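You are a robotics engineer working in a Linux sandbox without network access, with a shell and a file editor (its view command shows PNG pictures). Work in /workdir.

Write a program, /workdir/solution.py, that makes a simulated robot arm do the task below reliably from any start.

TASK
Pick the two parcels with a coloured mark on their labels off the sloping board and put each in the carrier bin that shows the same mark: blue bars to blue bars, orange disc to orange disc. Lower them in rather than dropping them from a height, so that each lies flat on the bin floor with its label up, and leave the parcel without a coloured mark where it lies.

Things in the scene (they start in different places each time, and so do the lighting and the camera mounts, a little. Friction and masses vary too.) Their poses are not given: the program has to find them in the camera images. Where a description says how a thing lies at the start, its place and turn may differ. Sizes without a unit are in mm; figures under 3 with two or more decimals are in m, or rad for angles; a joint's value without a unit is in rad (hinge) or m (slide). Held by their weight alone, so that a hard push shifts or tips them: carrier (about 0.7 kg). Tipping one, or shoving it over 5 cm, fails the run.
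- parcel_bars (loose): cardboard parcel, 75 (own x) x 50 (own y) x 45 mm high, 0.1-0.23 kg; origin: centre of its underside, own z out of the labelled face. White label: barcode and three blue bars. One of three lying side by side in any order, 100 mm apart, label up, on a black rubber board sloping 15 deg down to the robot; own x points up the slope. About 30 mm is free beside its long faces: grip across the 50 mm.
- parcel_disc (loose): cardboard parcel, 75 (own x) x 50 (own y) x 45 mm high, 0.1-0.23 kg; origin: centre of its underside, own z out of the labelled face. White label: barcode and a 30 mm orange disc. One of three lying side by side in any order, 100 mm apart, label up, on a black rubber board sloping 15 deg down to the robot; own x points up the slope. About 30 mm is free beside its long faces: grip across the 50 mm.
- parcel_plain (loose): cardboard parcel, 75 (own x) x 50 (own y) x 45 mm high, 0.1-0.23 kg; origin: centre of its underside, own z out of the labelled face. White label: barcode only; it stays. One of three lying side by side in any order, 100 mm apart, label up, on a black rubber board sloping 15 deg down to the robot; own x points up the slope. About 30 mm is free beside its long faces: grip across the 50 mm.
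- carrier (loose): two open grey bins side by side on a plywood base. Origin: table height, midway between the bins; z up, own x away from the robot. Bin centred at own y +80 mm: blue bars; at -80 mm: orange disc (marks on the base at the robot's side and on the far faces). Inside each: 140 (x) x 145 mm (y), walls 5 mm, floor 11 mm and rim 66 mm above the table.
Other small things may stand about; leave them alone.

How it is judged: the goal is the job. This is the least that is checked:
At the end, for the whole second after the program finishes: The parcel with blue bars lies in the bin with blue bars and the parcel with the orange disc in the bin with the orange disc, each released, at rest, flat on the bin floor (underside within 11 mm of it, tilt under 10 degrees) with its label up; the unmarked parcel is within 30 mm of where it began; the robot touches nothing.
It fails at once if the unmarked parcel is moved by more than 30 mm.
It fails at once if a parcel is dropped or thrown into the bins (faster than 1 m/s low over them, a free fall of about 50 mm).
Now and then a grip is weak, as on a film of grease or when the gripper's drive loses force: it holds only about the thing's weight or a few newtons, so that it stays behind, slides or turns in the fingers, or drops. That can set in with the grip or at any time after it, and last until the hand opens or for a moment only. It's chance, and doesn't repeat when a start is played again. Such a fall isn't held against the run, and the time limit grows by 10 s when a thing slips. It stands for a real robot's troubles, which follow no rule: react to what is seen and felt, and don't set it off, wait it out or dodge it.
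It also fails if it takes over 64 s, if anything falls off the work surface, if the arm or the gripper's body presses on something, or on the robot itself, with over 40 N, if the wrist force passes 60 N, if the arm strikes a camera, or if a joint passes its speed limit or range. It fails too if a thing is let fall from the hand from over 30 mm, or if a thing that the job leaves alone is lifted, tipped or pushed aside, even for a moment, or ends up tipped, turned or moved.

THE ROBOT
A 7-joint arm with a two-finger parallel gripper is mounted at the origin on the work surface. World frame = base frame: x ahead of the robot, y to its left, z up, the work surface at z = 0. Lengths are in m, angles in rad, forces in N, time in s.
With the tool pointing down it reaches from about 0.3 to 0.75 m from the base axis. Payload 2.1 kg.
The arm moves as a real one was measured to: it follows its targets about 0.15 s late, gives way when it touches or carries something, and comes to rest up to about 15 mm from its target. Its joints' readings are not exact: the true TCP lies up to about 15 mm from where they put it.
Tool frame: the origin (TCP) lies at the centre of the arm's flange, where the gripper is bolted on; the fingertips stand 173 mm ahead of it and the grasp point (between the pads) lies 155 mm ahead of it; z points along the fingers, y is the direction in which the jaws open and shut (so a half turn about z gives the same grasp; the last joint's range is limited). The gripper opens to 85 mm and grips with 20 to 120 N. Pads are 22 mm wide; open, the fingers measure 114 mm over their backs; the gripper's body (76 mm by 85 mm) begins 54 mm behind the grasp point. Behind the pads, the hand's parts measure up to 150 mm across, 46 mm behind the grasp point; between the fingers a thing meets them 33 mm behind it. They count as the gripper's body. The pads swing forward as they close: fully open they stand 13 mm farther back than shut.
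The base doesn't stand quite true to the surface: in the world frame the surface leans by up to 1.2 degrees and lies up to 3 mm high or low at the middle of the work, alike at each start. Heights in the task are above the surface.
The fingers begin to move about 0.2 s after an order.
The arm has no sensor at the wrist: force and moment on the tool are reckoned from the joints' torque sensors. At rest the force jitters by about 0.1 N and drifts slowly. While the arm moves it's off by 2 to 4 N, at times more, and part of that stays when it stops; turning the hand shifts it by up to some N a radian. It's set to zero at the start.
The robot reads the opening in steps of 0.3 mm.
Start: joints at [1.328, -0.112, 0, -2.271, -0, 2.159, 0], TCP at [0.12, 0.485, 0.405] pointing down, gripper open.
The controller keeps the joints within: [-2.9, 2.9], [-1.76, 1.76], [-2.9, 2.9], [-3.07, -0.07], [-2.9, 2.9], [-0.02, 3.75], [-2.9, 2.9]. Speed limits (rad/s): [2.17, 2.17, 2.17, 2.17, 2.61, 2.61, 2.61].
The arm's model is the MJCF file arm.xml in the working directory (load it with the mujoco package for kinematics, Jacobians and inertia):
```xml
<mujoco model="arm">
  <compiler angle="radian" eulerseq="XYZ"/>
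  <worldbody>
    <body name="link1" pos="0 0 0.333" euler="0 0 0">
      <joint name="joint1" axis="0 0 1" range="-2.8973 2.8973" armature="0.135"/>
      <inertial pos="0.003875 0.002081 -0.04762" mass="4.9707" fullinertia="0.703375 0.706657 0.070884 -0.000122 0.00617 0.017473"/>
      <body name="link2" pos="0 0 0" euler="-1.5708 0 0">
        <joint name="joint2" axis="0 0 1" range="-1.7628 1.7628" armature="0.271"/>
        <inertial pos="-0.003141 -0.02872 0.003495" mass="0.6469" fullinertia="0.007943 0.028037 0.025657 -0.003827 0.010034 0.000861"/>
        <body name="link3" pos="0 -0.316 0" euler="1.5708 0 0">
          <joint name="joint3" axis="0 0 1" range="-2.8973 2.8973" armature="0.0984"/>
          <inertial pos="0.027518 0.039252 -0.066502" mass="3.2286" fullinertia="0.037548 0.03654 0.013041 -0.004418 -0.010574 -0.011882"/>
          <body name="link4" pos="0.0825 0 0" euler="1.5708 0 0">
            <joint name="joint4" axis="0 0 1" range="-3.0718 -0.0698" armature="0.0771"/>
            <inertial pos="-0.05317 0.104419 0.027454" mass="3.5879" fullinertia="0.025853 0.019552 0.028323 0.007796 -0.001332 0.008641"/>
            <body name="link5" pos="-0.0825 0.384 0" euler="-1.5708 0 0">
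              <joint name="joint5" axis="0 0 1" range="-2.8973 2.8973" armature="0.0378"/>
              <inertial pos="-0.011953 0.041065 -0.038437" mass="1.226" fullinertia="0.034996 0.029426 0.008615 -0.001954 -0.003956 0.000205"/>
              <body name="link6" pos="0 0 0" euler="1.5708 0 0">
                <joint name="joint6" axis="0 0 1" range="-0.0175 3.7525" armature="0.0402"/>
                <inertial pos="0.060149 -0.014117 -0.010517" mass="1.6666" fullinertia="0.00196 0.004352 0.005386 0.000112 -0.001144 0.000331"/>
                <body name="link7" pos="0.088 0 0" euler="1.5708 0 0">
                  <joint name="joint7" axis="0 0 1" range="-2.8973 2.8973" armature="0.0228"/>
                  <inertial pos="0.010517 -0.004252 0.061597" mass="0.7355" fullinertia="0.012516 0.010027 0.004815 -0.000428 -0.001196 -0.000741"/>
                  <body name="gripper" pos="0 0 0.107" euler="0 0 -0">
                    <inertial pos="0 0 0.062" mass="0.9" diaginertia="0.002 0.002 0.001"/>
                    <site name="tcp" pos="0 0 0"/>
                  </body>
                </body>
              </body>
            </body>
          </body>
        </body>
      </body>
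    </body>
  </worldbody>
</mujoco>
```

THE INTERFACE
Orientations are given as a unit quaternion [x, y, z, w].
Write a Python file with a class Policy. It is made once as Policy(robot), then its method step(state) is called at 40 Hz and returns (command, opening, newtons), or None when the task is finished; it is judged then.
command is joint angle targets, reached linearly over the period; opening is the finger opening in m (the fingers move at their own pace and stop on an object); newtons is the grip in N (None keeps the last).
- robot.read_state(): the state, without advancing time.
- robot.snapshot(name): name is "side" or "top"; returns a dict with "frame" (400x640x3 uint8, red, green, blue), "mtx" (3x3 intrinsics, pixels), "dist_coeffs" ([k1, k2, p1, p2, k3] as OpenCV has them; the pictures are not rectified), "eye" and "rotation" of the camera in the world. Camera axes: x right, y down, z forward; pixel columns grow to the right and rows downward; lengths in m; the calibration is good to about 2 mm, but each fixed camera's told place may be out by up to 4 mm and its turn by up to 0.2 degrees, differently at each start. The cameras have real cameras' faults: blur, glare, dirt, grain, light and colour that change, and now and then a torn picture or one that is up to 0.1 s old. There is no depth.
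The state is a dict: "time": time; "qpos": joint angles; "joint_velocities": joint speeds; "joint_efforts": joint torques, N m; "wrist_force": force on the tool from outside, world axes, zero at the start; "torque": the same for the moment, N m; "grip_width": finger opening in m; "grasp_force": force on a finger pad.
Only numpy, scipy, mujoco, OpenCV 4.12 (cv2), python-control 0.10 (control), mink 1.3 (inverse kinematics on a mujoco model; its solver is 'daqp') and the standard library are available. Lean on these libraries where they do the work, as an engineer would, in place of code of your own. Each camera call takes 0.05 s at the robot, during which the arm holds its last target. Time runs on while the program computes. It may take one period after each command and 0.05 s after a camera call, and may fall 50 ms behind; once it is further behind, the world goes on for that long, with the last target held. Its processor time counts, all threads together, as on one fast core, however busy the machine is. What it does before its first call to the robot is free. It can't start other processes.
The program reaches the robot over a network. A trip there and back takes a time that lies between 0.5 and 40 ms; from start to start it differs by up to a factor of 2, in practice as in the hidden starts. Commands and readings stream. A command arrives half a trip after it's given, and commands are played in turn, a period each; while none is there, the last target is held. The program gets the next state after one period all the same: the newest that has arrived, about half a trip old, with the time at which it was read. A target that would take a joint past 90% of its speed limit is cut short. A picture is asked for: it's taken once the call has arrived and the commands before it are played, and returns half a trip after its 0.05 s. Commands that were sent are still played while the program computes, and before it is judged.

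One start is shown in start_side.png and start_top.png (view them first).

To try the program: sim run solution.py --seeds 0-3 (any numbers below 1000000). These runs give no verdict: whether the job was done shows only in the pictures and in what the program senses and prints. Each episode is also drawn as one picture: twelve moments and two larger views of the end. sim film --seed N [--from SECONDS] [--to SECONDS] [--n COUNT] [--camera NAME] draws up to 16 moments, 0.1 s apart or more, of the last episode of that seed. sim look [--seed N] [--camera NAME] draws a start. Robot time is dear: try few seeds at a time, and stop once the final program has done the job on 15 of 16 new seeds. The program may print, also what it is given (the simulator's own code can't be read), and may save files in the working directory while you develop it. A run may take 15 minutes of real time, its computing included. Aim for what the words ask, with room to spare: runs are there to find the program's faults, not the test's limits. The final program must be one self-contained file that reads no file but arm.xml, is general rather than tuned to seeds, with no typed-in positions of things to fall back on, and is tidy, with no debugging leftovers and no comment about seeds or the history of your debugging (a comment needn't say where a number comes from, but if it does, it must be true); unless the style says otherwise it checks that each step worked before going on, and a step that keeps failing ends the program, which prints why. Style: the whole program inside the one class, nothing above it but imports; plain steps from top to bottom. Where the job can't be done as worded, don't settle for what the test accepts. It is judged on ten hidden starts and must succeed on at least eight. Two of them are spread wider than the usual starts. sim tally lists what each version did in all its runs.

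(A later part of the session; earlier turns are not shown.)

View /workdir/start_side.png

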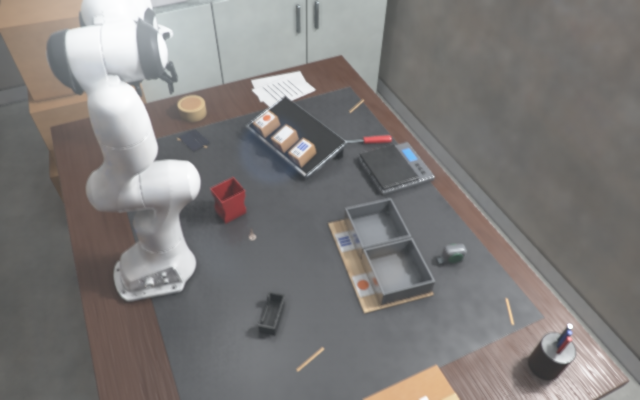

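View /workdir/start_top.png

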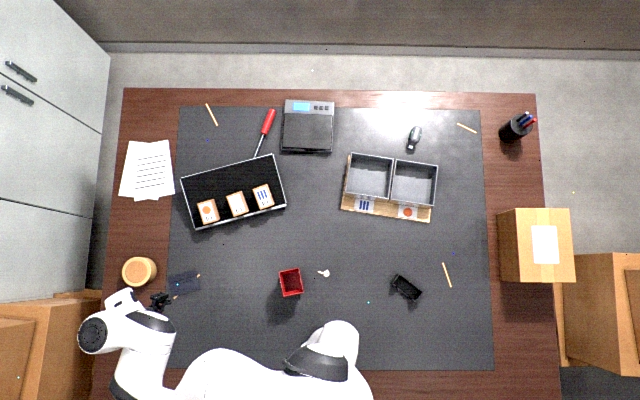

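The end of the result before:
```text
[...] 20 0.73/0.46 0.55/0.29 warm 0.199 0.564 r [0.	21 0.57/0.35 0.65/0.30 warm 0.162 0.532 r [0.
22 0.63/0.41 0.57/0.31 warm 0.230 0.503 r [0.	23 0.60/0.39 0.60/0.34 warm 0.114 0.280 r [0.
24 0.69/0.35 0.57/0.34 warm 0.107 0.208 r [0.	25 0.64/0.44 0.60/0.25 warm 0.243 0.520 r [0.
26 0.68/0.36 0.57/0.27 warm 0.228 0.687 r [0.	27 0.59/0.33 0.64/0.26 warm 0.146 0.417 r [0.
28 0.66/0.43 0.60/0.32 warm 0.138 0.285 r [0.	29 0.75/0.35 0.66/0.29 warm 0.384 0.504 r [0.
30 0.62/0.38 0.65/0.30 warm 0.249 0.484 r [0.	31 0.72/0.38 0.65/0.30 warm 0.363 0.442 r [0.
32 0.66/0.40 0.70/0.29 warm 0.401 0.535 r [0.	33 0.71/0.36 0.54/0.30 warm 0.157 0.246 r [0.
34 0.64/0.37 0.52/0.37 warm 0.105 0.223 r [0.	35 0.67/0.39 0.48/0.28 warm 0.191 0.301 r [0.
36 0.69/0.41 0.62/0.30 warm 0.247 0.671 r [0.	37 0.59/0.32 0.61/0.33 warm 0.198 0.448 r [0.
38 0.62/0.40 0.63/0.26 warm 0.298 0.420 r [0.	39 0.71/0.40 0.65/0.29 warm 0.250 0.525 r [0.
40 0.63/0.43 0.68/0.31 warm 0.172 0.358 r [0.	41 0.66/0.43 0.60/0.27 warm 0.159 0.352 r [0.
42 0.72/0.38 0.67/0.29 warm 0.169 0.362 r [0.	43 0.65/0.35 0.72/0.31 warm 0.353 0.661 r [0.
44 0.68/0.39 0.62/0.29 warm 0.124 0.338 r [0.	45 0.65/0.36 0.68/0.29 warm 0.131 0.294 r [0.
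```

```bash
cd /workdir; cat solution.py | sed -n 1,420p; awk 'length>120{print FILENAME": "FNR": "length}' solution.py; wc -l solution.py
```

```bash
cd /workdir; sed -n '421,$p' solution.py
```

```text
import itertools

import cv2
import mink
import mujoco
import numpy as np
from scipy.interpolate import CubicSpline
from scipy.optimize import least_squares
from scipy.spatial.transform import Rotation


class Policy:
    """Sorts the two marked parcels from the sloping board into their bins.

    The job is a generator that yields once per control period. A pose is a pair
    (origin, axes). A parcel's origin is the centre of its label; the hand's is
    the grasp point. Lengths are in m.
    """

    PERIOD = 0.025
    TRIES = 4

    # The things
    PARCEL = (0.075, 0.050, 0.045)
    MARK_X = 0.009
    SLOPE = np.radians(15)
    LABEL_HEIGHT = 0.085  # of a parcel at the foot of the board
    SLOTS = (-0.1, 0.0, 0.1)  # the parcels' places along their row
    APRON, FLOOR, RIM = 0.008, 0.011, 0.066
    BIN_SIZE = (0.140, 0.145)
    BIN_Y = {"bars": 0.080, "disc": -0.080}
    COLOURS = {"top": (190, 140, 95), "label": (240, 240, 240), "barcode": (190, 190, 190),
               "bars": (50, 70, 190), "disc": (240, 110, 40)}
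    BRIGHTNESS, WARMTH = (1, 1, 1), (1, 0, -1)  # weights of red, green and blue

    # The hand
    GRASP_POINT = 0.155  # ahead of the flange
    TIPS = 0.018  # shut fingertips, ahead of the grasp point
    DEPTH = 0.017  # grasp point below the label
    WIDE, NARROW = 0.085, 0.066
    GRIP = 50.0  # N
    TOUCH = 6.5  # N; a smaller change may come from the motion alone
    CARRY_HEIGHT = 0.125  # of the parcel's underside
    FACING = np.diag([1.0, -1.0, -1.0])  # hand axes in the axes of the parcel it holds
    # Convex pieces of one shut finger, in mm: half width, and corners as (sideways, behind the tip)
    FINGER = ((11, ((0, 0), (7, 0), (7, 38), (0, 38))),
              (9, ((7, 18), (0, 40), (0, 50), (37, 55), (35, 49))),
              (9, ((35, 49), (27, 57), (30, 98), (57, 88), (60, 80))),
              (12, ((0, 46), (14, 46), (20, 100), (0, 100))),
              (28, ((0, 102), (28, 102), (28, 170), (0, 170))))

    # The arm, as fitted to logged motions: a delay, then springs and dampers on the joints
    # and on the flange (three for shifts, three for turns), against dry friction in the joints.
    DELAY = 5  # periods
    STIFFNESS = np.diag([36.0, 38, 50, 22, 38, 28, 11]), np.diag([700.0] * 3 + [16.0] * 3)
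    DAMPING = np.diag([4.0, 7.5, 5, 5, 3, 2, 1]), np.diag([25.0] * 3 + [2.0] * 3)
    FRICTION = np.array([0.75, 1.15, 0.75, 0.8, 0.85, 0.95, 0.5])
    USUAL_ERROR = (0.008, 0.002, 0.004)  # joint readings less the truth: outwards, sideways, up
    LONGEST_REACH = 0.765
    JOINT_SPEED = 0.62 * np.array([2.17] * 4 + [2.61] * 3)

    class Failed(Exception):
        """The job cannot go on."""

    class Retry(Exception):
        """This attempt at a parcel went wrong; look again and start it over."""

    def __init__(self, robot):
        cv2.setNumThreads(1)
        self.model = mujoco.MjModel.from_xml_path("arm.xml")
        self.data = mujoco.MjData(self.model)
        self.posture = mink.Configuration(self.model)
        self.flange_task = mink.FrameTask("tcp", "site", position_cost=1.0, orientation_cost=1.0)
        self.elbow_task = mink.PostureTask(self.model, cost=0.0015 * np.eye(7)[2])
        self.elbow_task.set_target(np.zeros(7))
        self.limits = [mink.ConfigurationLimit(self.model, min_distance_from_limits=0.08)]
        self.robot = robot
        self.state = robot.read_state()
        self.home = np.array(self.state["qpos"])
        self.goal = self.home.copy()
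        self.recent_goals = [self.goal] * self.DELAY
        self.sliding = np.zeros(7)
        self.trim = np.zeros(7)
        self.touching = False
        self.holding = self.weak = False
        self.parcels, self.side_sighting, self.first_at, self.last_at = {}, {}, {}, {}
        self.error = np.array(self.USUAL_ERROR)
        self.lean = 0.0
        self.opening = self.WIDE
        self.script = self.job()

    def step(self, state):
        self.state = state
        try:
            next(self.script)
        except StopIteration:
            return None
        except self.Failed as reason:
            print(f"Stopped: {reason}")
            return None
        return self.joint_command(), self.opening, self.GRIP

    # ------------------------------------------------------------------ the job

    def job(self):
        self.survey()
        astray = list(self.BIN_Y)
        for _ in range(self.TRIES):
            for kind in astray:
                yield from self.deliver(kind)
            yield from self.clear_view()
            for kind in self.BIN_Y:
                self.find_again(kind)
            astray = [kind for kind in self.BIN_Y if not self.in_bin(kind)]
            if not astray:
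                print("Done: both parcels lie label up in their bins.")
                return
        raise self.Failed(f"the {astray[0]} parcel keeps ending up badly placed")

    def deliver(self, kind):
        for _ in range(self.TRIES):
            try:
                hand = yield from self.feel_for(kind)
                yield from self.pick_up(hand)
                rest = yield from self.carry(kind)
                yield from self.set_down(rest)
                return
            except self.Retry as reason:
                print(f"The {kind} parcel: {reason}; looking again.")
            finally:
                self.last_at[kind] = self.hand_pose(self.state["qpos"])[0]
            yield from self.back_off()
            yield from self.clear_view()
            self.find_again(kind)
            if self.in_bin(kind):
                return
        raise self.Failed(f"the {kind} parcel was not delivered in {self.TRIES} tries")

    def feel_for(self, kind):
        """Touches the label with shut fingers and sees where they landed, which measures the error
        between the arm and the cameras. Returns the hand pose for the grip."""
        origin, axes = self.parcels[kind]
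        normal = axes[:, 2]
        label = self.for_arm(origin)
        facing, self.lean = self.choose_facing(label, axes)
        self.opening = 0.0
        yield from self.swing(self.reach(np.r_[label[:2], 0.195], facing))
        yield from self.move(label + normal * (self.TIPS + 0.028), facing, 0.6)
        yield from self.settle()
        if not (yield from self.probe(-normal * 0.050, 0.025, hurry=0.008)):
            raise self.Retry("the fingers did not meet its label")
        yield from self.wait(0.15)
        point, hand_axes = self.hand_pose(self.state["qpos"])
        label = point + hand_axes[:, 2] * self.TIPS - self.tips_on_label(kind, hand_axes)
        self.error = (label - origin) @ self.turn(self.bearing(origin))
        return label - normal * self.DEPTH, facing

    def choose_facing(self, label, axes):
        """The hand's axes for a parcel: jaws across its width, turned the nearer way round. Close to
        the base the hand leans outwards about the jaws' line, so that the elbow need not fold so far."""
        square = axes @ self.FACING
        if square[:, 0] @ self.turn(self.bearing(label) / 2)[:, 0] < 0:
            square = square @ self.turn(np.pi)
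        for lean in np.radians([0, 5, 10, 15]):
            facing = square @ self.turn(0, lean)
            if self.solve(label, facing, self.swung_round(label, facing), rounds=30)[3] > -2.88:
                break
        return facing, lean

    def pick_up(self, hand):
        """Grips and lifts. If the grip goes weak on the way up, puts the parcel back and grips anew."""
        point, axes = hand
        height = self.CARRY_HEIGHT + self.PARCEL[2] - self.DEPTH + self.error[2]
        lifted = np.r_[point[:2], max(height, point[2] + 0.030)]
        for _ in range(self.TRIES):
            yield from self.grip(hand)
            yield from self.move(lifted, axes, 1.0, unless=lambda: self.weak)
            if not self.weak:
                return
            print("The grip is weak; putting the parcel back to grip it anew.")
            yield from self.halt()
            way = point - self.hand_pose(self.goal)[0]
            yield from self.probe(way, 0.03, hurry=np.linalg.norm(way) - 0.020)
            yield from self.let_go()
        raise self.Retry("the grip stays weak")

    def grip(self, hand):
        """Off the board the fingers open less, as a fallen parcel may lie close to a wall."""
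        point, axes = hand
        way = axes[:, 2] * (self.DEPTH + self.TIPS + 0.008)
        self.opening = self.WIDE if self.over_board(point) else self.NARROW + 0.006
        yield from self.move(point - way, axes, 0.5)
        if not (yield from self.until(lambda: self.state["grip_width"] > self.opening - 0.003, 1.2)):
            raise self.Retry("the fingers did not open")
        yield from self.settle()
        if (yield from self.probe(way, 0.05)):
            raise self.Retry("a finger was stopped on the way down")
        yield from self.wait(0.1)
        self.touching = True
        while self.opening > 0.035:
            self.opening -= 0.06 * self.PERIOD
            yield
        self.opening = 0.0
        yield from self.until(lambda: self.state["grasp_force"] > 0.9 * self.GRIP, 0.6)
        self.holding, self.weak = True, False
        yield from self.wait(0.1)

    def carry(self, kind):
        """Brings the parcel level over its bin. Returns the hand's height for it to rest on the floor."""
        origin, axes = self.carrier
        floor = self.for_arm(origin + axes @ [0, self.BIN_Y[kind], self.FLOOR])
        spare_reach = self.LONGEST_REACH - np.linalg.norm(floor[:2])
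        floor += self.turn(self.bearing(floor))[:, 0] * np.clip(spare_reach, -0.018, 0)
        facing = axes @ self.FACING @ self.turn(0, np.clip(spare_reach / 0.26, 0, self.lean))
        rest = floor[2] + self.PARCEL[2] - self.DEPTH
        over = np.r_[floor[:2], rest - self.FLOOR + self.CARRY_HEIGHT]
        distance = np.linalg.norm(over - self.hand_pose(self.goal)[0])
        yield from self.move(over, facing, 1.0 + distance / 0.45)
        return rest

    def set_down(self, rest):
        """Lowers the parcel until the floor is felt. An early touch counts only if it comes twice
        and below the rim: the parcel has then slid or turned in the fingers."""
        earlier_gap = np.inf
        for _ in range(self.TRIES):
            yield from self.settle()
            gap = self.hand_pose(self.goal)[0][2] - rest
            if not (yield from self.probe(np.r_[0, 0, -gap - 0.030], 0.03, hurry=gap - 0.020)):
                raise self.Failed("the parcel did not meet the bin floor")
            point, axes = self.hand_pose(self.goal)
            gap = point[2] - rest
            if gap < 0.015 or earlier_gap - 0.005 < gap < 0.045:
                yield from self.let_go()
                yield from self.rise()
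                return
            earlier_gap = gap
            yield from self.move(point + [0, 0, 0.012], axes, 0.4)
        raise self.Failed("the parcel keeps being stopped high above the bin floor")

    def let_go(self):
        self.holding = False
        self.opening = min(max(self.state["grip_width"] + 0.012, self.NARROW), self.WIDE)
        if not (yield from self.until(lambda: self.state["grip_width"] > self.opening - 0.003, 1.5)):
            raise self.Failed("the fingers do not open")

    def check_hold(self):
        """Runs in every period of a motion: notices a lost parcel or a weak grip."""
        if not self.holding:
            return
        if abs(self.state["grip_width"] - self.PARCEL[1]) > 0.007:
            self.holding = False
            raise self.Retry("it is not squarely between the fingers")
        if self.state["grasp_force"] < 0.8 * self.GRIP:
            self.weak = True

    def back_off(self):
        """Stops, lowers anything still pinched until it rests, and rises."""
        yield from self.halt()
        if self.state["grip_width"] > 0.010 and self.state["grasp_force"] > 2 and self.opening == 0:
            yield from self.probe(self.hand_pose(self.goal)[0] * [0, 0, -1], 0.04)
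            yield from self.let_go()
        yield from self.rise()

    def rise(self):
        point, axes = self.hand_pose(self.goal)
        yield from self.move(point + [0, 0, max(0.175 - point[2], 0.020)], axes, 0.8)

    def clear_view(self):
        yield from self.swing(self.home)
        self.views = self.look(("top", "side"), 4)

    def for_arm(self, point):
        """Where the arm must aim for a point the cameras saw; its error turns with the base joint."""
        return point + self.turn(self.bearing(point)) @ self.error

    def over_board(self, point):
        centre, axes = self.board
        x, y, _ = (point - centre) @ axes
        return -0.055 < x < 0.140 and abs(y) < 0.167

    def bin_under(self, point):
        origin, axes = self.carrier
        x, y, _ = (point - origin) @ axes
        for kind, centre in self.BIN_Y.items():
            if abs(x) < self.BIN_SIZE[0] / 2 and abs(y - centre) < self.BIN_SIZE[1] / 2:
                return kind
        return None

    def in_bin(self, kind):
        origin, axes = self.parcels[kind]
        lift = origin[2] - self.carrier[0][2] - self.FLOOR - self.PARCEL[2]
        return self.bin_under(origin) == kind and lift < 0.012 and axes[2, 2] > np.cos(np.radians(12))

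    # ------------------------------------------------------------------ moving

    def hand_pose(self, joints):
        self.data.qpos[:] = joints
        mujoco.mj_kinematics(self.model, self.data)
        axes = self.data.site("tcp").xmat.reshape(3, 3).copy()
        return self.data.site("tcp").xpos + axes[:, 2] * self.GRASP_POINT, axes

    def solve(self, point, axes, joints, rounds=2):
        """Inverse kinematics from the given joint angles; the spare freedom keeps joint 3 near zero."""
        flange = point - axes[:, 2] * self.GRASP_POINT
        self.flange_task.set_target(mink.SE3.from_rotation_and_translation(mink.SO3.from_matrix(axes), flange))
        self.posture.update(joints)
        for _ in range(rounds):
            change = mink.solve_ik(self.posture, [self.flange_task, self.elbow_task], 1.0, "daqp",
                                   damping=1e-4, limits=self.limits)
            self.posture.integrate_inplace(change / max(1.0, np.abs(change).max() / 0.2), 1.0)
        return self.posture.q.copy()

    def joint_command(self):
        """The goal, offset so that the arm's springs supply the torque the motion needs."""
        due, before, last = self.recent_goals[0], *self.recent_goals[-2:]
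        self.recent_goals = self.recent_goals[1:] + [self.goal]
        speed = (self.goal - last) / self.PERIOD
        acceleration = np.clip((self.goal - 2 * last + before) / self.PERIOD ** 2, -5, 5)
        self.data.qpos[:] = self.goal
        mujoco.mj_fwdPosition(self.model, self.data)
        jacobian = np.zeros((6, 7))
        mujoco.mj_jacSite(self.model, self.data, jacobian[:3], jacobian[3:], self.model.site("tcp").id)
        stiffness, damping = (joint + jacobian.T @ flange @ jacobian for joint, flange in (self.STIFFNESS, self.DAMPING))
        inertial = np.zeros(7)
        mujoco.mj_mulM(self.model, self.data, inertial, acceleration)
        self.sliding = np.clip(self.sliding + (self.goal - last) / 0.001, -1, 1)
        if not self.touching and np.abs(speed).max() < 0.5:
            self.trim = np.clip(self.trim + 0.05 * stiffness @ (due - self.state["qpos"]), -4, 4)
        torque = inertial + damping @ speed + self.FRICTION * self.sliding + self.trim
        return self.goal + np.linalg.solve(stiffness, torque)

    def wait(self, seconds):
        for _ in range(round(seconds / self.PERIOD)):
            self.check_hold()
            yield

    def until(self, condition, seconds):
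        for _ in range(round(seconds / self.PERIOD)):
            if condition():
                return True
            yield from self.wait(self.PERIOD)
        return condition()

    def settle(self):
        def arrived():
            off = self.hand_pose(self.state["qpos"])[0] - self.hand_pose(self.goal)[0]
            return np.linalg.norm(off) < 0.003 and np.abs(self.state["joint_velocities"]).max() < 0.08
        yield from self.until(arrived, 0.8)

    def halt(self):
        speed = self.recent_goals[-1] - self.recent_goals[-2]
        for share in np.linspace(1, 0, 10):
            self.goal = self.goal + share * speed
            yield

    def swung_round(self, point, axes):
        """The start posture turned to face a pose, as a first guess for its joint angles."""
        joints = self.home.copy()
        joints[0] = self.bearing(point)
        joints[6] = joints[0] - self.bearing(axes[:, 0])
        return joints

    def reach(self, point, axes):
        joints = self.solve(point, axes, self.swung_round(point, axes), rounds=60)
        self.check_reach(point, joints)
        return joints

    def check_reach(self, point, joints):
        if np.linalg.norm(self.hand_pose(joints)[0] - point) > 0.005:
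            raise self.Failed(f"{point.round(2)} is out of reach")

    def swing(self, joints):
        self.touching = False
        yield from self.follow([self.goal, joints], 0.8 + np.abs(joints - self.goal).max() / 1.1)

    def move(self, point, axes, seconds, unless=None):
        """Takes the hand to a pose in a straight line."""
        start, start_axes = self.hand_pose(self.goal)
        turn = Rotation.from_matrix(axes @ start_axes.T).as_rotvec()
        path = [self.goal]
        for share in np.linspace(0, 1, 4 + int(np.linalg.norm(point - start) / 0.025))[1:]:
            turned = Rotation.from_rotvec(share * turn).as_matrix() @ start_axes
            path.append(self.solve(start + share * (point - start), turned, path[-1], rounds=3))
        self.check_reach(point, path[-1])
        yield from self.follow(path, seconds, unless)

    def follow(self, path, seconds, unless=None):
        """Plays joint waypoints with a smooth start and stop, slower if a joint would be too fast."""
        curve = CubicSpline(np.linspace(0, 1, len(path)), path)

        def eased(count):
            t = np.linspace(0, 1, count + 1)
            return t ** 3 * (10 - 15 * t + 6 * t ** 2)

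        seconds = max(seconds, 50 * np.abs(np.diff(curve(eased(50)), axis=0) / self.JOINT_SPEED).max())
        for share in eased(round(seconds / self.PERIOD))[1:]:
            if unless and unless():
                return
            self.goal = curve(share)
            self.touching = self.touching and share < 0.3
            yield from self.wait(self.PERIOD)

    def probe(self, way, speed, hurry=0.0):
        """Advances by the vector `way`, faster for the first `hurry`. True if a touch stopped it."""
        start, axes = self.hand_pose(self.goal)
        distance = np.linalg.norm(way)
        direction = way / max(distance, 1e-9)
        baseline = self.state["wrist_force"] @ direction
        gone = pace = 0.0
        while gone < distance:
            wanted = min(0.10, speed + 3 * max(hurry - gone, 0.0), 0.01 + 6 * (distance - gone))
            pace = min(wanted, pace + 0.3 * self.PERIOD)
            gone += pace * self.PERIOD
            self.goal = self.solve(start + direction * gone, axes, self.goal)
            yield from self.wait(self.PERIOD)
            force = self.state["wrist_force"] @ direction
            if baseline - force > self.TOUCH:
                self.touching = True
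                self.goal = np.array(self.state["qpos"])
                self.recent_goals = [self.goal] * self.DELAY
solution.py: 323: 121
solution.py: 523: 121
734 solution.py
```

```text
                return True
            baseline += 0.02 * (force - baseline)
        return False

    # ------------------------------------------------------------------ finding things

    def survey(self):
        """Finds the row of parcels, tells them apart, and finds the carrier."""
        yaws = np.radians(np.arange(-60, 61, 4))
        middle, reach = np.array([0.5, 0.0]), 0.70
        for _ in range(self.TRIES):
            self.views = self.first_views = self.look(("top", "side"), 4)
            row_score, row_xy, row_yaw = self.search(self.row_layers(), middle, reach, yaws)[0]
            carrier_score, carrier_xy, carrier_yaw = self.search(self.carrier_layers(), middle, reach, yaws)[0]
            if row_score < 0.40 or carrier_score < 0.33:
                problem = "the row of parcels or the carrier cannot be made out"
                continue
            self.board = (np.r_[row_xy, self.LABEL_HEIGHT], self.turn(row_yaw, self.SLOPE))
            centre, axes = self.board
            slots = sorted((centre + axes[:, 1] * y for y in self.SLOTS), key=lambda o: self.warmth(o, axes))
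            if np.diff([self.warmth(slot, axes) for slot in slots]).min() < 0.015:
                problem = "the marks on the labels cannot be told apart"
                continue
            for kind, slot in (("bars", slots[0]), ("disc", slots[2])):
                pose, apparent = self.locate(self.parcel_faces(kind), slot, axes)
                self.parcels[kind], self.side_sighting[kind] = pose, (self.views[1], apparent[1])
                self.first_at[kind] = pose[0]
            self.carrier, _ = self.locate(self.carrier_faces(), np.r_[carrier_xy, 0], self.turn(carrier_yaw))
            return
        raise self.Failed(problem)

    def find_again(self, kind):
        """Looks for a parcel, label up, around where the hand last had it."""
        yaws = np.radians(np.arange(0, 360, 15))
        for attempt in range(2):
            if attempt:
                self.views = self.look(("top", "side"), 6)
            matches = [(score, np.r_[xy, height], yaw) for height in (0.045, 0.058, 0.085, 0.108) for score, xy, yaw
                       in self.search(self.parcel_layers(kind, height), self.last_at[kind][:2], 0.27, yaws, 0.004)]
            tried, sightings = [], []
            for _, origin, yaw in sorted(matches, key=lambda match: -match[0]):
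                spot = np.r_[origin, 0.02 * np.cos(yaw), 0.02 * np.sin(yaw)]
                if len(tried) < 4 and all(np.linalg.norm(spot - other) > 0.030 for other in tried):
                    tried.append(spot)
                    pose, apparent = self.locate(self.parcel_faces(kind), *self.resting_pose(origin, yaw), tilt=True)
                    sightings.append((self.likeness(kind, apparent, pose[1]), pose, apparent))
            score, pose, apparent = max(sightings, key=lambda sighting: sighting[0])
            if score > 0.5:
                self.parcels[kind], self.side_sighting[kind] = pose, (self.views[1], apparent[1])
                return
        raise self.Failed(f"the {kind} parcel is nowhere to be seen with its label up")

    def resting_pose(self, origin, yaw):
        """The pose of a parcel at this place, lying flat on the board, in a bin or on the table."""
        centre, axes = self.board
        if self.over_board(origin) and origin[2] > 0.07:
            on_slope = origin - axes[:, 2] * ((origin - centre) @ axes[:, 2])
            return on_slope, axes @ self.turn(yaw - self.bearing(axes[:, 0]))
        if self.bin_under(origin) and origin[2] < 0.07:
            return np.r_[origin[:2], self.carrier[0][2] + self.FLOOR + self.PARCEL[2]], self.turn(yaw)
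        return origin, self.turn(yaw)

    def tips_on_label(self, kind, hand_axes):
        """Where the shut fingertips stand on the label, from its centre. The side view is explained
        as the earlier view of the parcel in uneven light, with the hand's outline and shadow in front."""
        earlier, centre = self.side_sighting[kind]
        now = self.look(("side",), 3)[0]
        plane, normal = self.parcels[kind][1][:, :2], self.parcels[kind][1][:, 2]
        size = 29
        low = np.round(self.project(now, centre)).astype(int) - size // 2
        before, after = (view["image"][low[1]:low[1] + size, low[0]:low[0] + size].ravel() for view in (earlier, now))
        pieces = [np.array([[x, side * y, -back] for x in (-half, half) for y, back in corners]) @ hand_axes.T / 1000
                  for half, corners in self.FINGER for side in (-1, 1)]
        points, cuts = np.vstack(pieces), np.cumsum([len(piece) for piece in pieces])[:-1]
        raised = -(points @ normal).min() * normal  # leaning fingers stand on a corner
        row, column, _ = np.indices((size, size, 3)).reshape(3, -1) / size - 0.5

        def misfit(offset):
            paint = np.zeros((4 * size, 4 * size), np.uint8)
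            pixels = (self.project(now, centre + raised + plane @ offset + points) - low) * 4 + 1.5
            for piece in np.split(np.round(pixels * 16).astype(np.int32), cuts):
                cv2.fillConvexPoly(paint, cv2.convexHull(piece), 255, shift=4)
            outline = cv2.resize(paint, (size, size), interpolation=cv2.INTER_AREA) / 255
            cover, shadow = (np.repeat(self.blur(outline, sigma).ravel(), 3) for sigma in (1, 3))
            bare = before * (1 - cover)
            terms = np.c_[bare, bare * shadow, bare * row, bare * column, 1 - cover, cover]
            weights = np.linalg.solve(terms.T @ terms + 1e-6 * np.eye(6), terms.T @ after)
            return np.hypot(after - terms @ weights, 0.2 * after.std()).sum()

        offset = np.zeros(2)
        for steps in (np.arange(-20, 21, 4), np.arange(-3, 4)):
            offset = min((offset + np.array(step) / 1000 for step in itertools.product(steps, steps)), key=misfit)
        return raised + plane @ offset

    def likeness(self, kind, origins, axes):
        """How well a place matches a drawing of the parcel's top, up to 1. Scenery, which looks just
        as it did at the start, scores 0."""
        x, y = np.meshgrid(np.arange(-34, 35, 4), np.arange(-22, 23, 4))
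        grid = np.dstack([x, y, 0 * x]) @ axes.T / 1000
        drawing = np.full((71, 101, 3), self.COLOURS["top"], np.float32)
        for name, face in self.parcel_faces(kind):
            if name in self.COLOURS:
                cv2.fillConvexPoly(drawing, np.round(face[:, :2] * 1000 + [50, 35]).astype(np.int32), self.COLOURS[name])

        def contrast(patches):
            return np.array([(patch - patch.mean((0, 1))) / (patch.mean() + 20) for patch in patches])

        def agreement(a, b):
            return np.sum(a * b) / (np.linalg.norm(a) * np.linalg.norm(b) + 1e-9)

        drawn = contrast([self.blur(drawing, 4)[y + 35, x + 50]] * 2)
        now, first = (contrast(self.sample(dict(view, image=self.blur(view["image"], 1)), origin + grid)
                               for view, origin in zip(views, origins)) for views in (self.views, self.first_views))
        if agreement(now, first) > 0.9 and np.linalg.norm(origins[0] - self.first_at[kind]) > 0.030:
            return 0.0
        return (agreement(now, drawn) + agreement(now @ self.WARMTH, drawn @ self.WARMTH)) / 2

    def warmth(self, origin, axes):
        """Red against blue where a parcel's mark would be: high for the disc, low for the bars."""
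        steps = np.linspace(-0.009, 0.009, 5)
        spot = origin + np.array([[[self.MARK_X + x, y, 0] for x in steps for y in steps]]) @ axes.T
        colours = [self.sample(view, spot)[0].mean(0) for view in self.views]
        return sum((red - blue) / (red + blue + 1) for red, _, blue in colours)

    def search(self, layers, centre, reach, yaws, cell=0.005):
        """Matches flat templates against the views, rectified to each template's height.
        A layer is (height, colour weights, thin lines?, [(value, polygon), ...]).
        Returns the best (score, xy, yaw) for each yaw, best first."""
        n = int(reach / cell)
        steps = np.arange(-n, n + 1) * cell
        x, y = np.meshgrid(steps, steps)
        pairs = []
        for height, weights, lines, patches in layers:
            corners = np.vstack([polygon for _, polygon in patches])[:, :2] / cell
            low, high = np.floor(corners.min(0)).astype(int), np.ceil(corners.max(0)).astype(int)
            fine = np.zeros(((high - low + 1) * 4)[::-1], np.float32)
            for value, polygon in patches:
                cv2.fillConvexPoly(fine, np.round((polygon[:, :2] / cell - low) * 4 + 1.5).astype(np.int32), value)
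            template = self.blur(cv2.resize(fine, None, fx=0.25, fy=0.25, interpolation=cv2.INTER_AREA), 1)
            if lines:
                template -= self.blur(template, 3)
            for view in self.views:
                points = np.dstack([x + centre[0], y + centre[1], np.full_like(x, height)])
                plane = self.blur(self.sample(view, points) @ np.float32(weights), 1)
                if lines:
                    plane -= self.blur(plane, 3)
                    plane /= np.sqrt(self.blur(plane ** 2, 4) + 4)
                pairs.append((plane, template, low))
        found = []
        for yaw in yaws:
            spin = cv2.getRotationMatrix2D((n, n), np.degrees(yaw), 1)
            total = np.zeros(x.shape, np.float32)
            for plane, template, low in pairs:
                turned = cv2.warpAffine(plane, spin, x.shape, borderMode=cv2.BORDER_REFLECT)
                match = cv2.matchTemplate(turned, template, cv2.TM_CCOEFF_NORMED)
                total += cv2.warpAffine(match, np.float32([[1, 0, -low[0]], [0, 1, -low[1]]]), x.shape)
            _, score, _, (i, j) = cv2.minMaxLoc(total)
            found.append((score / len(pairs), centre + self.turn(yaw)[:2, :2] @ steps[[i, j]], yaw))
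        return sorted(found, key=lambda match: -match[0])

    def locate(self, faces, origin, axes, tilt=False):
        """Fits a model to both views, with one turn but a shift of its own in each, and crosses the
        two sight lines. Returns the pose, and the origin as it appears in each view."""
        misfits = [self.misfit(view, faces, origin, axes) for view in self.views]

        def poses(p):
            turned = axes @ Rotation.from_euler("ZYX", np.r_[p[4:], 0, 0][:3], degrees=True).as_matrix()
            return [(origin + axes[:, :2] @ shift / 1000, turned) for shift in (p[:2], p[2:4])]

        def residual(p):
            return np.concatenate([misfit(*pose) for misfit, pose in zip(misfits, poses(p))] + [0.006 * p[5:]])

        def jacobian(p):
            return np.stack([(residual(p + step) - residual(p - step)) / 2 for step in np.eye(len(p))], 1)

        shifts = list(itertools.product((-6.0, 0.0, 6.0), (-12.0, -6.0, 0.0, 6.0, 12.0)))
        start = [min(shifts, key=lambda shift: np.linalg.norm(misfit(origin + axes[:, :2] @ shift / 1000, axes)))
                 for misfit in misfits]
        start = np.r_[np.ravel(start), np.zeros(3 if tilt else 1)]
        fitted = poses(least_squares(residual, start, jacobian, method="lm", x_scale=1.0, max_nfev=8, ftol=2e-3).x)
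        left, right = np.diag([0, 0, 0.1]), np.array([0, 0, 0.1 * origin[2]])
        for view, (point, _) in zip(self.views, fitted):
            ray = (point - view["eye"]) / np.linalg.norm(point - view["eye"])
            across = np.eye(3) - np.outer(ray, ray)
            left, right = left + across, right + across @ point
        return (np.linalg.solve(left, right), fitted[0][1]), [point for point, _ in fitted]

    def misfit(self, view, faces, origin, axes):
        """Returns a function of a pose near the given one: what a drawing of the model leaves
        unexplained in the view. The faces' colours are fitted, so the lighting does not matter."""
        names = sorted({name for name, _ in faces})
        corners = np.vstack([face for _, face in faces])
        cuts = np.cumsum([len(face) for _, face in faces])[:-1]
        outline = self.project(view, origin + corners @ axes.T)
        low = np.maximum(outline.min(0).astype(int) - 5, 0)
        high = np.minimum(outline.max(0).astype(int) + 7, view["image"].shape[1::-1])
        width, height = high - low
        near = np.zeros((height, width), np.uint8)
        cv2.fillConvexPoly(near, cv2.convexHull(np.round(outline - low).astype(np.int32)), 1)
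        near = cv2.dilate(near, np.ones((7, 7))) > 0

        def detail(image):
            return (image - self.blur(image, 4))[near]

        def residual(moved, turned):
            uv = (self.project(view, moved + corners @ turned.T) - low) * 4 + 1.5
            paint = np.zeros((height * 4, width * 4), np.uint8)
            for (name, _), polygon in zip(faces, np.split(uv, cuts)):
                if cv2.contourArea(polygon.astype(np.float32), True) < 0:
                    cv2.fillConvexPoly(paint, np.round(polygon * 16).astype(np.int32), names.index(name) + 1, shift=4)
            masks = (cv2.compare(paint, i + 1, cv2.CMP_EQ) for i in range(len(names)))
            shares = np.dstack([cv2.resize(mask, (width, height), interpolation=cv2.INTER_AREA) for mask in masks])
            shares = detail(self.blur(shares.astype(np.float32) / 255, 1))
            colours = np.linalg.solve(shares.T @ shares + 0.01 * np.eye(len(names)), shares.T @ seen)
            return (seen - shares @ colours).ravel()

        seen = detail(self.blur(view["image"][low[1]:high[1], low[0]:high[0]], 0.6))
        seen /= np.linalg.norm(seen) + 1e-6
        return residual

    # ------------------------------------------------------------------ how the things look

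    def row_layers(self):
        def row(value, dx, dy):
            return [(value, self.rectangle(0, y, 0, dx, dy)) for y in self.SLOTS]

        board = [(0.0, self.rectangle(0.02, 0, 0, 0.125, 0.310))]
        return [(self.LABEL_HEIGHT, self.BRIGHTNESS, False, board + row(1.0, 0.068, 0.048)),
                (self.LABEL_HEIGHT, self.WARMTH, False, board + row(1.0, 0.079, 0.056) + row(0.2, 0.062, 0.040))]

    def parcel_layers(self, kind, height):
        faces = [("ground", self.rectangle(0, 0, 0, 0.090, 0.065))] + self.parcel_faces(kind)
        light = {"ground": 0.2, "top": 0.5, "label": 1.0, "barcode": 0.8, kind: 0.5}
        warmth = {"ground": 0.0, "top": 1.0, "label": 0.0, "disc": 1.5, "bars": -1.2}
        return [(height, weights, False, [(values[name], face) for name, face in faces if name in values])
                for weights, values in ((self.BRIGHTNESS, light), (self.WARMTH, warmth))]

    def carrier_layers(self):
        faces = self.carrier_faces()
        rim = [(0.0, self.rectangle(0, 0, 0, 0.170, 0.335))] + [(1.0, face) for name, face in faces if name == "rim"]
        warmth = {"label": 0.0, "bars": -1.0, "disc": 1.5}
        apron = [(0.0, self.rectangle(-0.110, 0, 0, 0.060, 0.350)), (1.0, self.rectangle(-0.102, 0, 0, 0.046, 0.324))]
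        apron += [(warmth[name], face) for name, face in faces if name in warmth]
        return [(self.RIM, self.BRIGHTNESS, True, rim), (self.APRON, self.WARMTH, False, apron)]

    def parcel_faces(self, kind):
        """(name, polygon) in drawing order; faces of one name share a colour."""
        top = self.rectangle(0, 0, 0, *self.PARCEL[:2])
        faces = self.walls("side", top, self.PARCEL[2])
        faces += [("top", top), ("label", self.rectangle(0, 0, 0, 0.064, 0.042)),
                  ("barcode", self.rectangle(-0.021, 0, 0, 0.014, 0.028))]
        return faces + [(kind, face) for face in self.mark(kind, self.MARK_X, 0, 0, 0.030)]

    def carrier_faces(self):
        faces = [("plywood", self.rectangle(-0.021, 0, self.APRON, 0.208, 0.324))]
        for kind, y in self.BIN_Y.items():
            faces.append(("label", self.rectangle(-0.098, y, self.APRON, 0.046, 0.068)))
            faces += [(kind, face) for face in self.mark(kind, -0.098, y, self.APRON, 0.034)]
        for y in self.BIN_Y.values():
            inside = self.walls("inside", self.rectangle(0, y, self.RIM, *self.BIN_SIZE), self.RIM - self.FLOOR)
            faces.append(("floor", self.rectangle(0, y, self.FLOOR, *self.BIN_SIZE)))
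            faces += [(name, face[::-1]) for name, face in inside]
            faces += self.walls("outside", self.rectangle(0, y, self.RIM, 0.150, 0.155), self.RIM - self.APRON)
        for y, side in itertools.product(self.BIN_Y.values(), (-1, 1)):
            faces.append(("rim", self.rectangle(side * 0.0725, y, self.RIM, 0.005, 0.155)))
            faces.append(("rim", self.rectangle(0, y + side * 0.075, self.RIM, 0.150, 0.005)))
        return faces

    def mark(self, kind, x, y, z, size):
        if kind == "bars":
            return [self.rectangle(x, y + k * 0.38 * size, z, size, 0.24 * size) for k in (-1, 0, 1)]
        angles = np.linspace(0, 2 * np.pi, 16, endpoint=False)
        return [np.c_[x + size / 2 * np.cos(angles), y + size / 2 * np.sin(angles), np.full(16, z)]]

    @staticmethod
    def rectangle(x, y, z, dx, dy):
        return np.array([[x + a * dx / 2, y + b * dy / 2, z] for a, b in ((-1, -1), (1, -1), (1, 1), (-1, 1))])

    @staticmethod
    def walls(name, top, depth):
        down = np.array([0, 0, depth])
        edges = zip(top, np.roll(top, -1, axis=0))
        return [(f"{name}{i}", np.array([a, a - down, b - down, b])) for i, (a, b) in enumerate(edges)]

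    # ------------------------------------------------------------------ cameras and geometry

    def look(self, cameras, count):
        """One view per camera: the mean of several pictures, which evens out grain and flicker."""
        shots = [[self.robot.snapshot(camera) for camera in cameras] for _ in range(count)]
        return [dict(series[0], image=np.mean([shot["frame"] for shot in series], axis=0, dtype=np.float32),
                     axes=Rotation.from_quat(series[0]["rotation"]).as_matrix()) for series in zip(*shots)]

    @staticmethod
    def project(view, points):
        local = ((points - view["eye"]) @ view["axes"]).reshape(-1, 1, 3)
        pixels, _ = cv2.projectPoints(local, np.zeros(3), np.zeros(3), view["mtx"], view["dist_coeffs"])
        return pixels.reshape(*points.shape[:-1], 2)

    def sample(self, view, points):
        pixels = self.project(view, points).astype(np.float32)
        return cv2.remap(view["image"], pixels, None, cv2.INTER_LINEAR, borderMode=cv2.BORDER_REPLICATE)

    @staticmethod
    def blur(image, sigma):
        return cv2.GaussianBlur(image, (0, 0), sigma)

    @staticmethod
    def bearing(vector):
        return np.arctan2(vector[1], vector[0])

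    @staticmethod
    def turn(yaw, slope=0.0):
        """Axes turned by yaw about z, with x then rising by slope."""
        return Rotation.from_euler("ZY", [yaw, -slope]).as_matrix()
```

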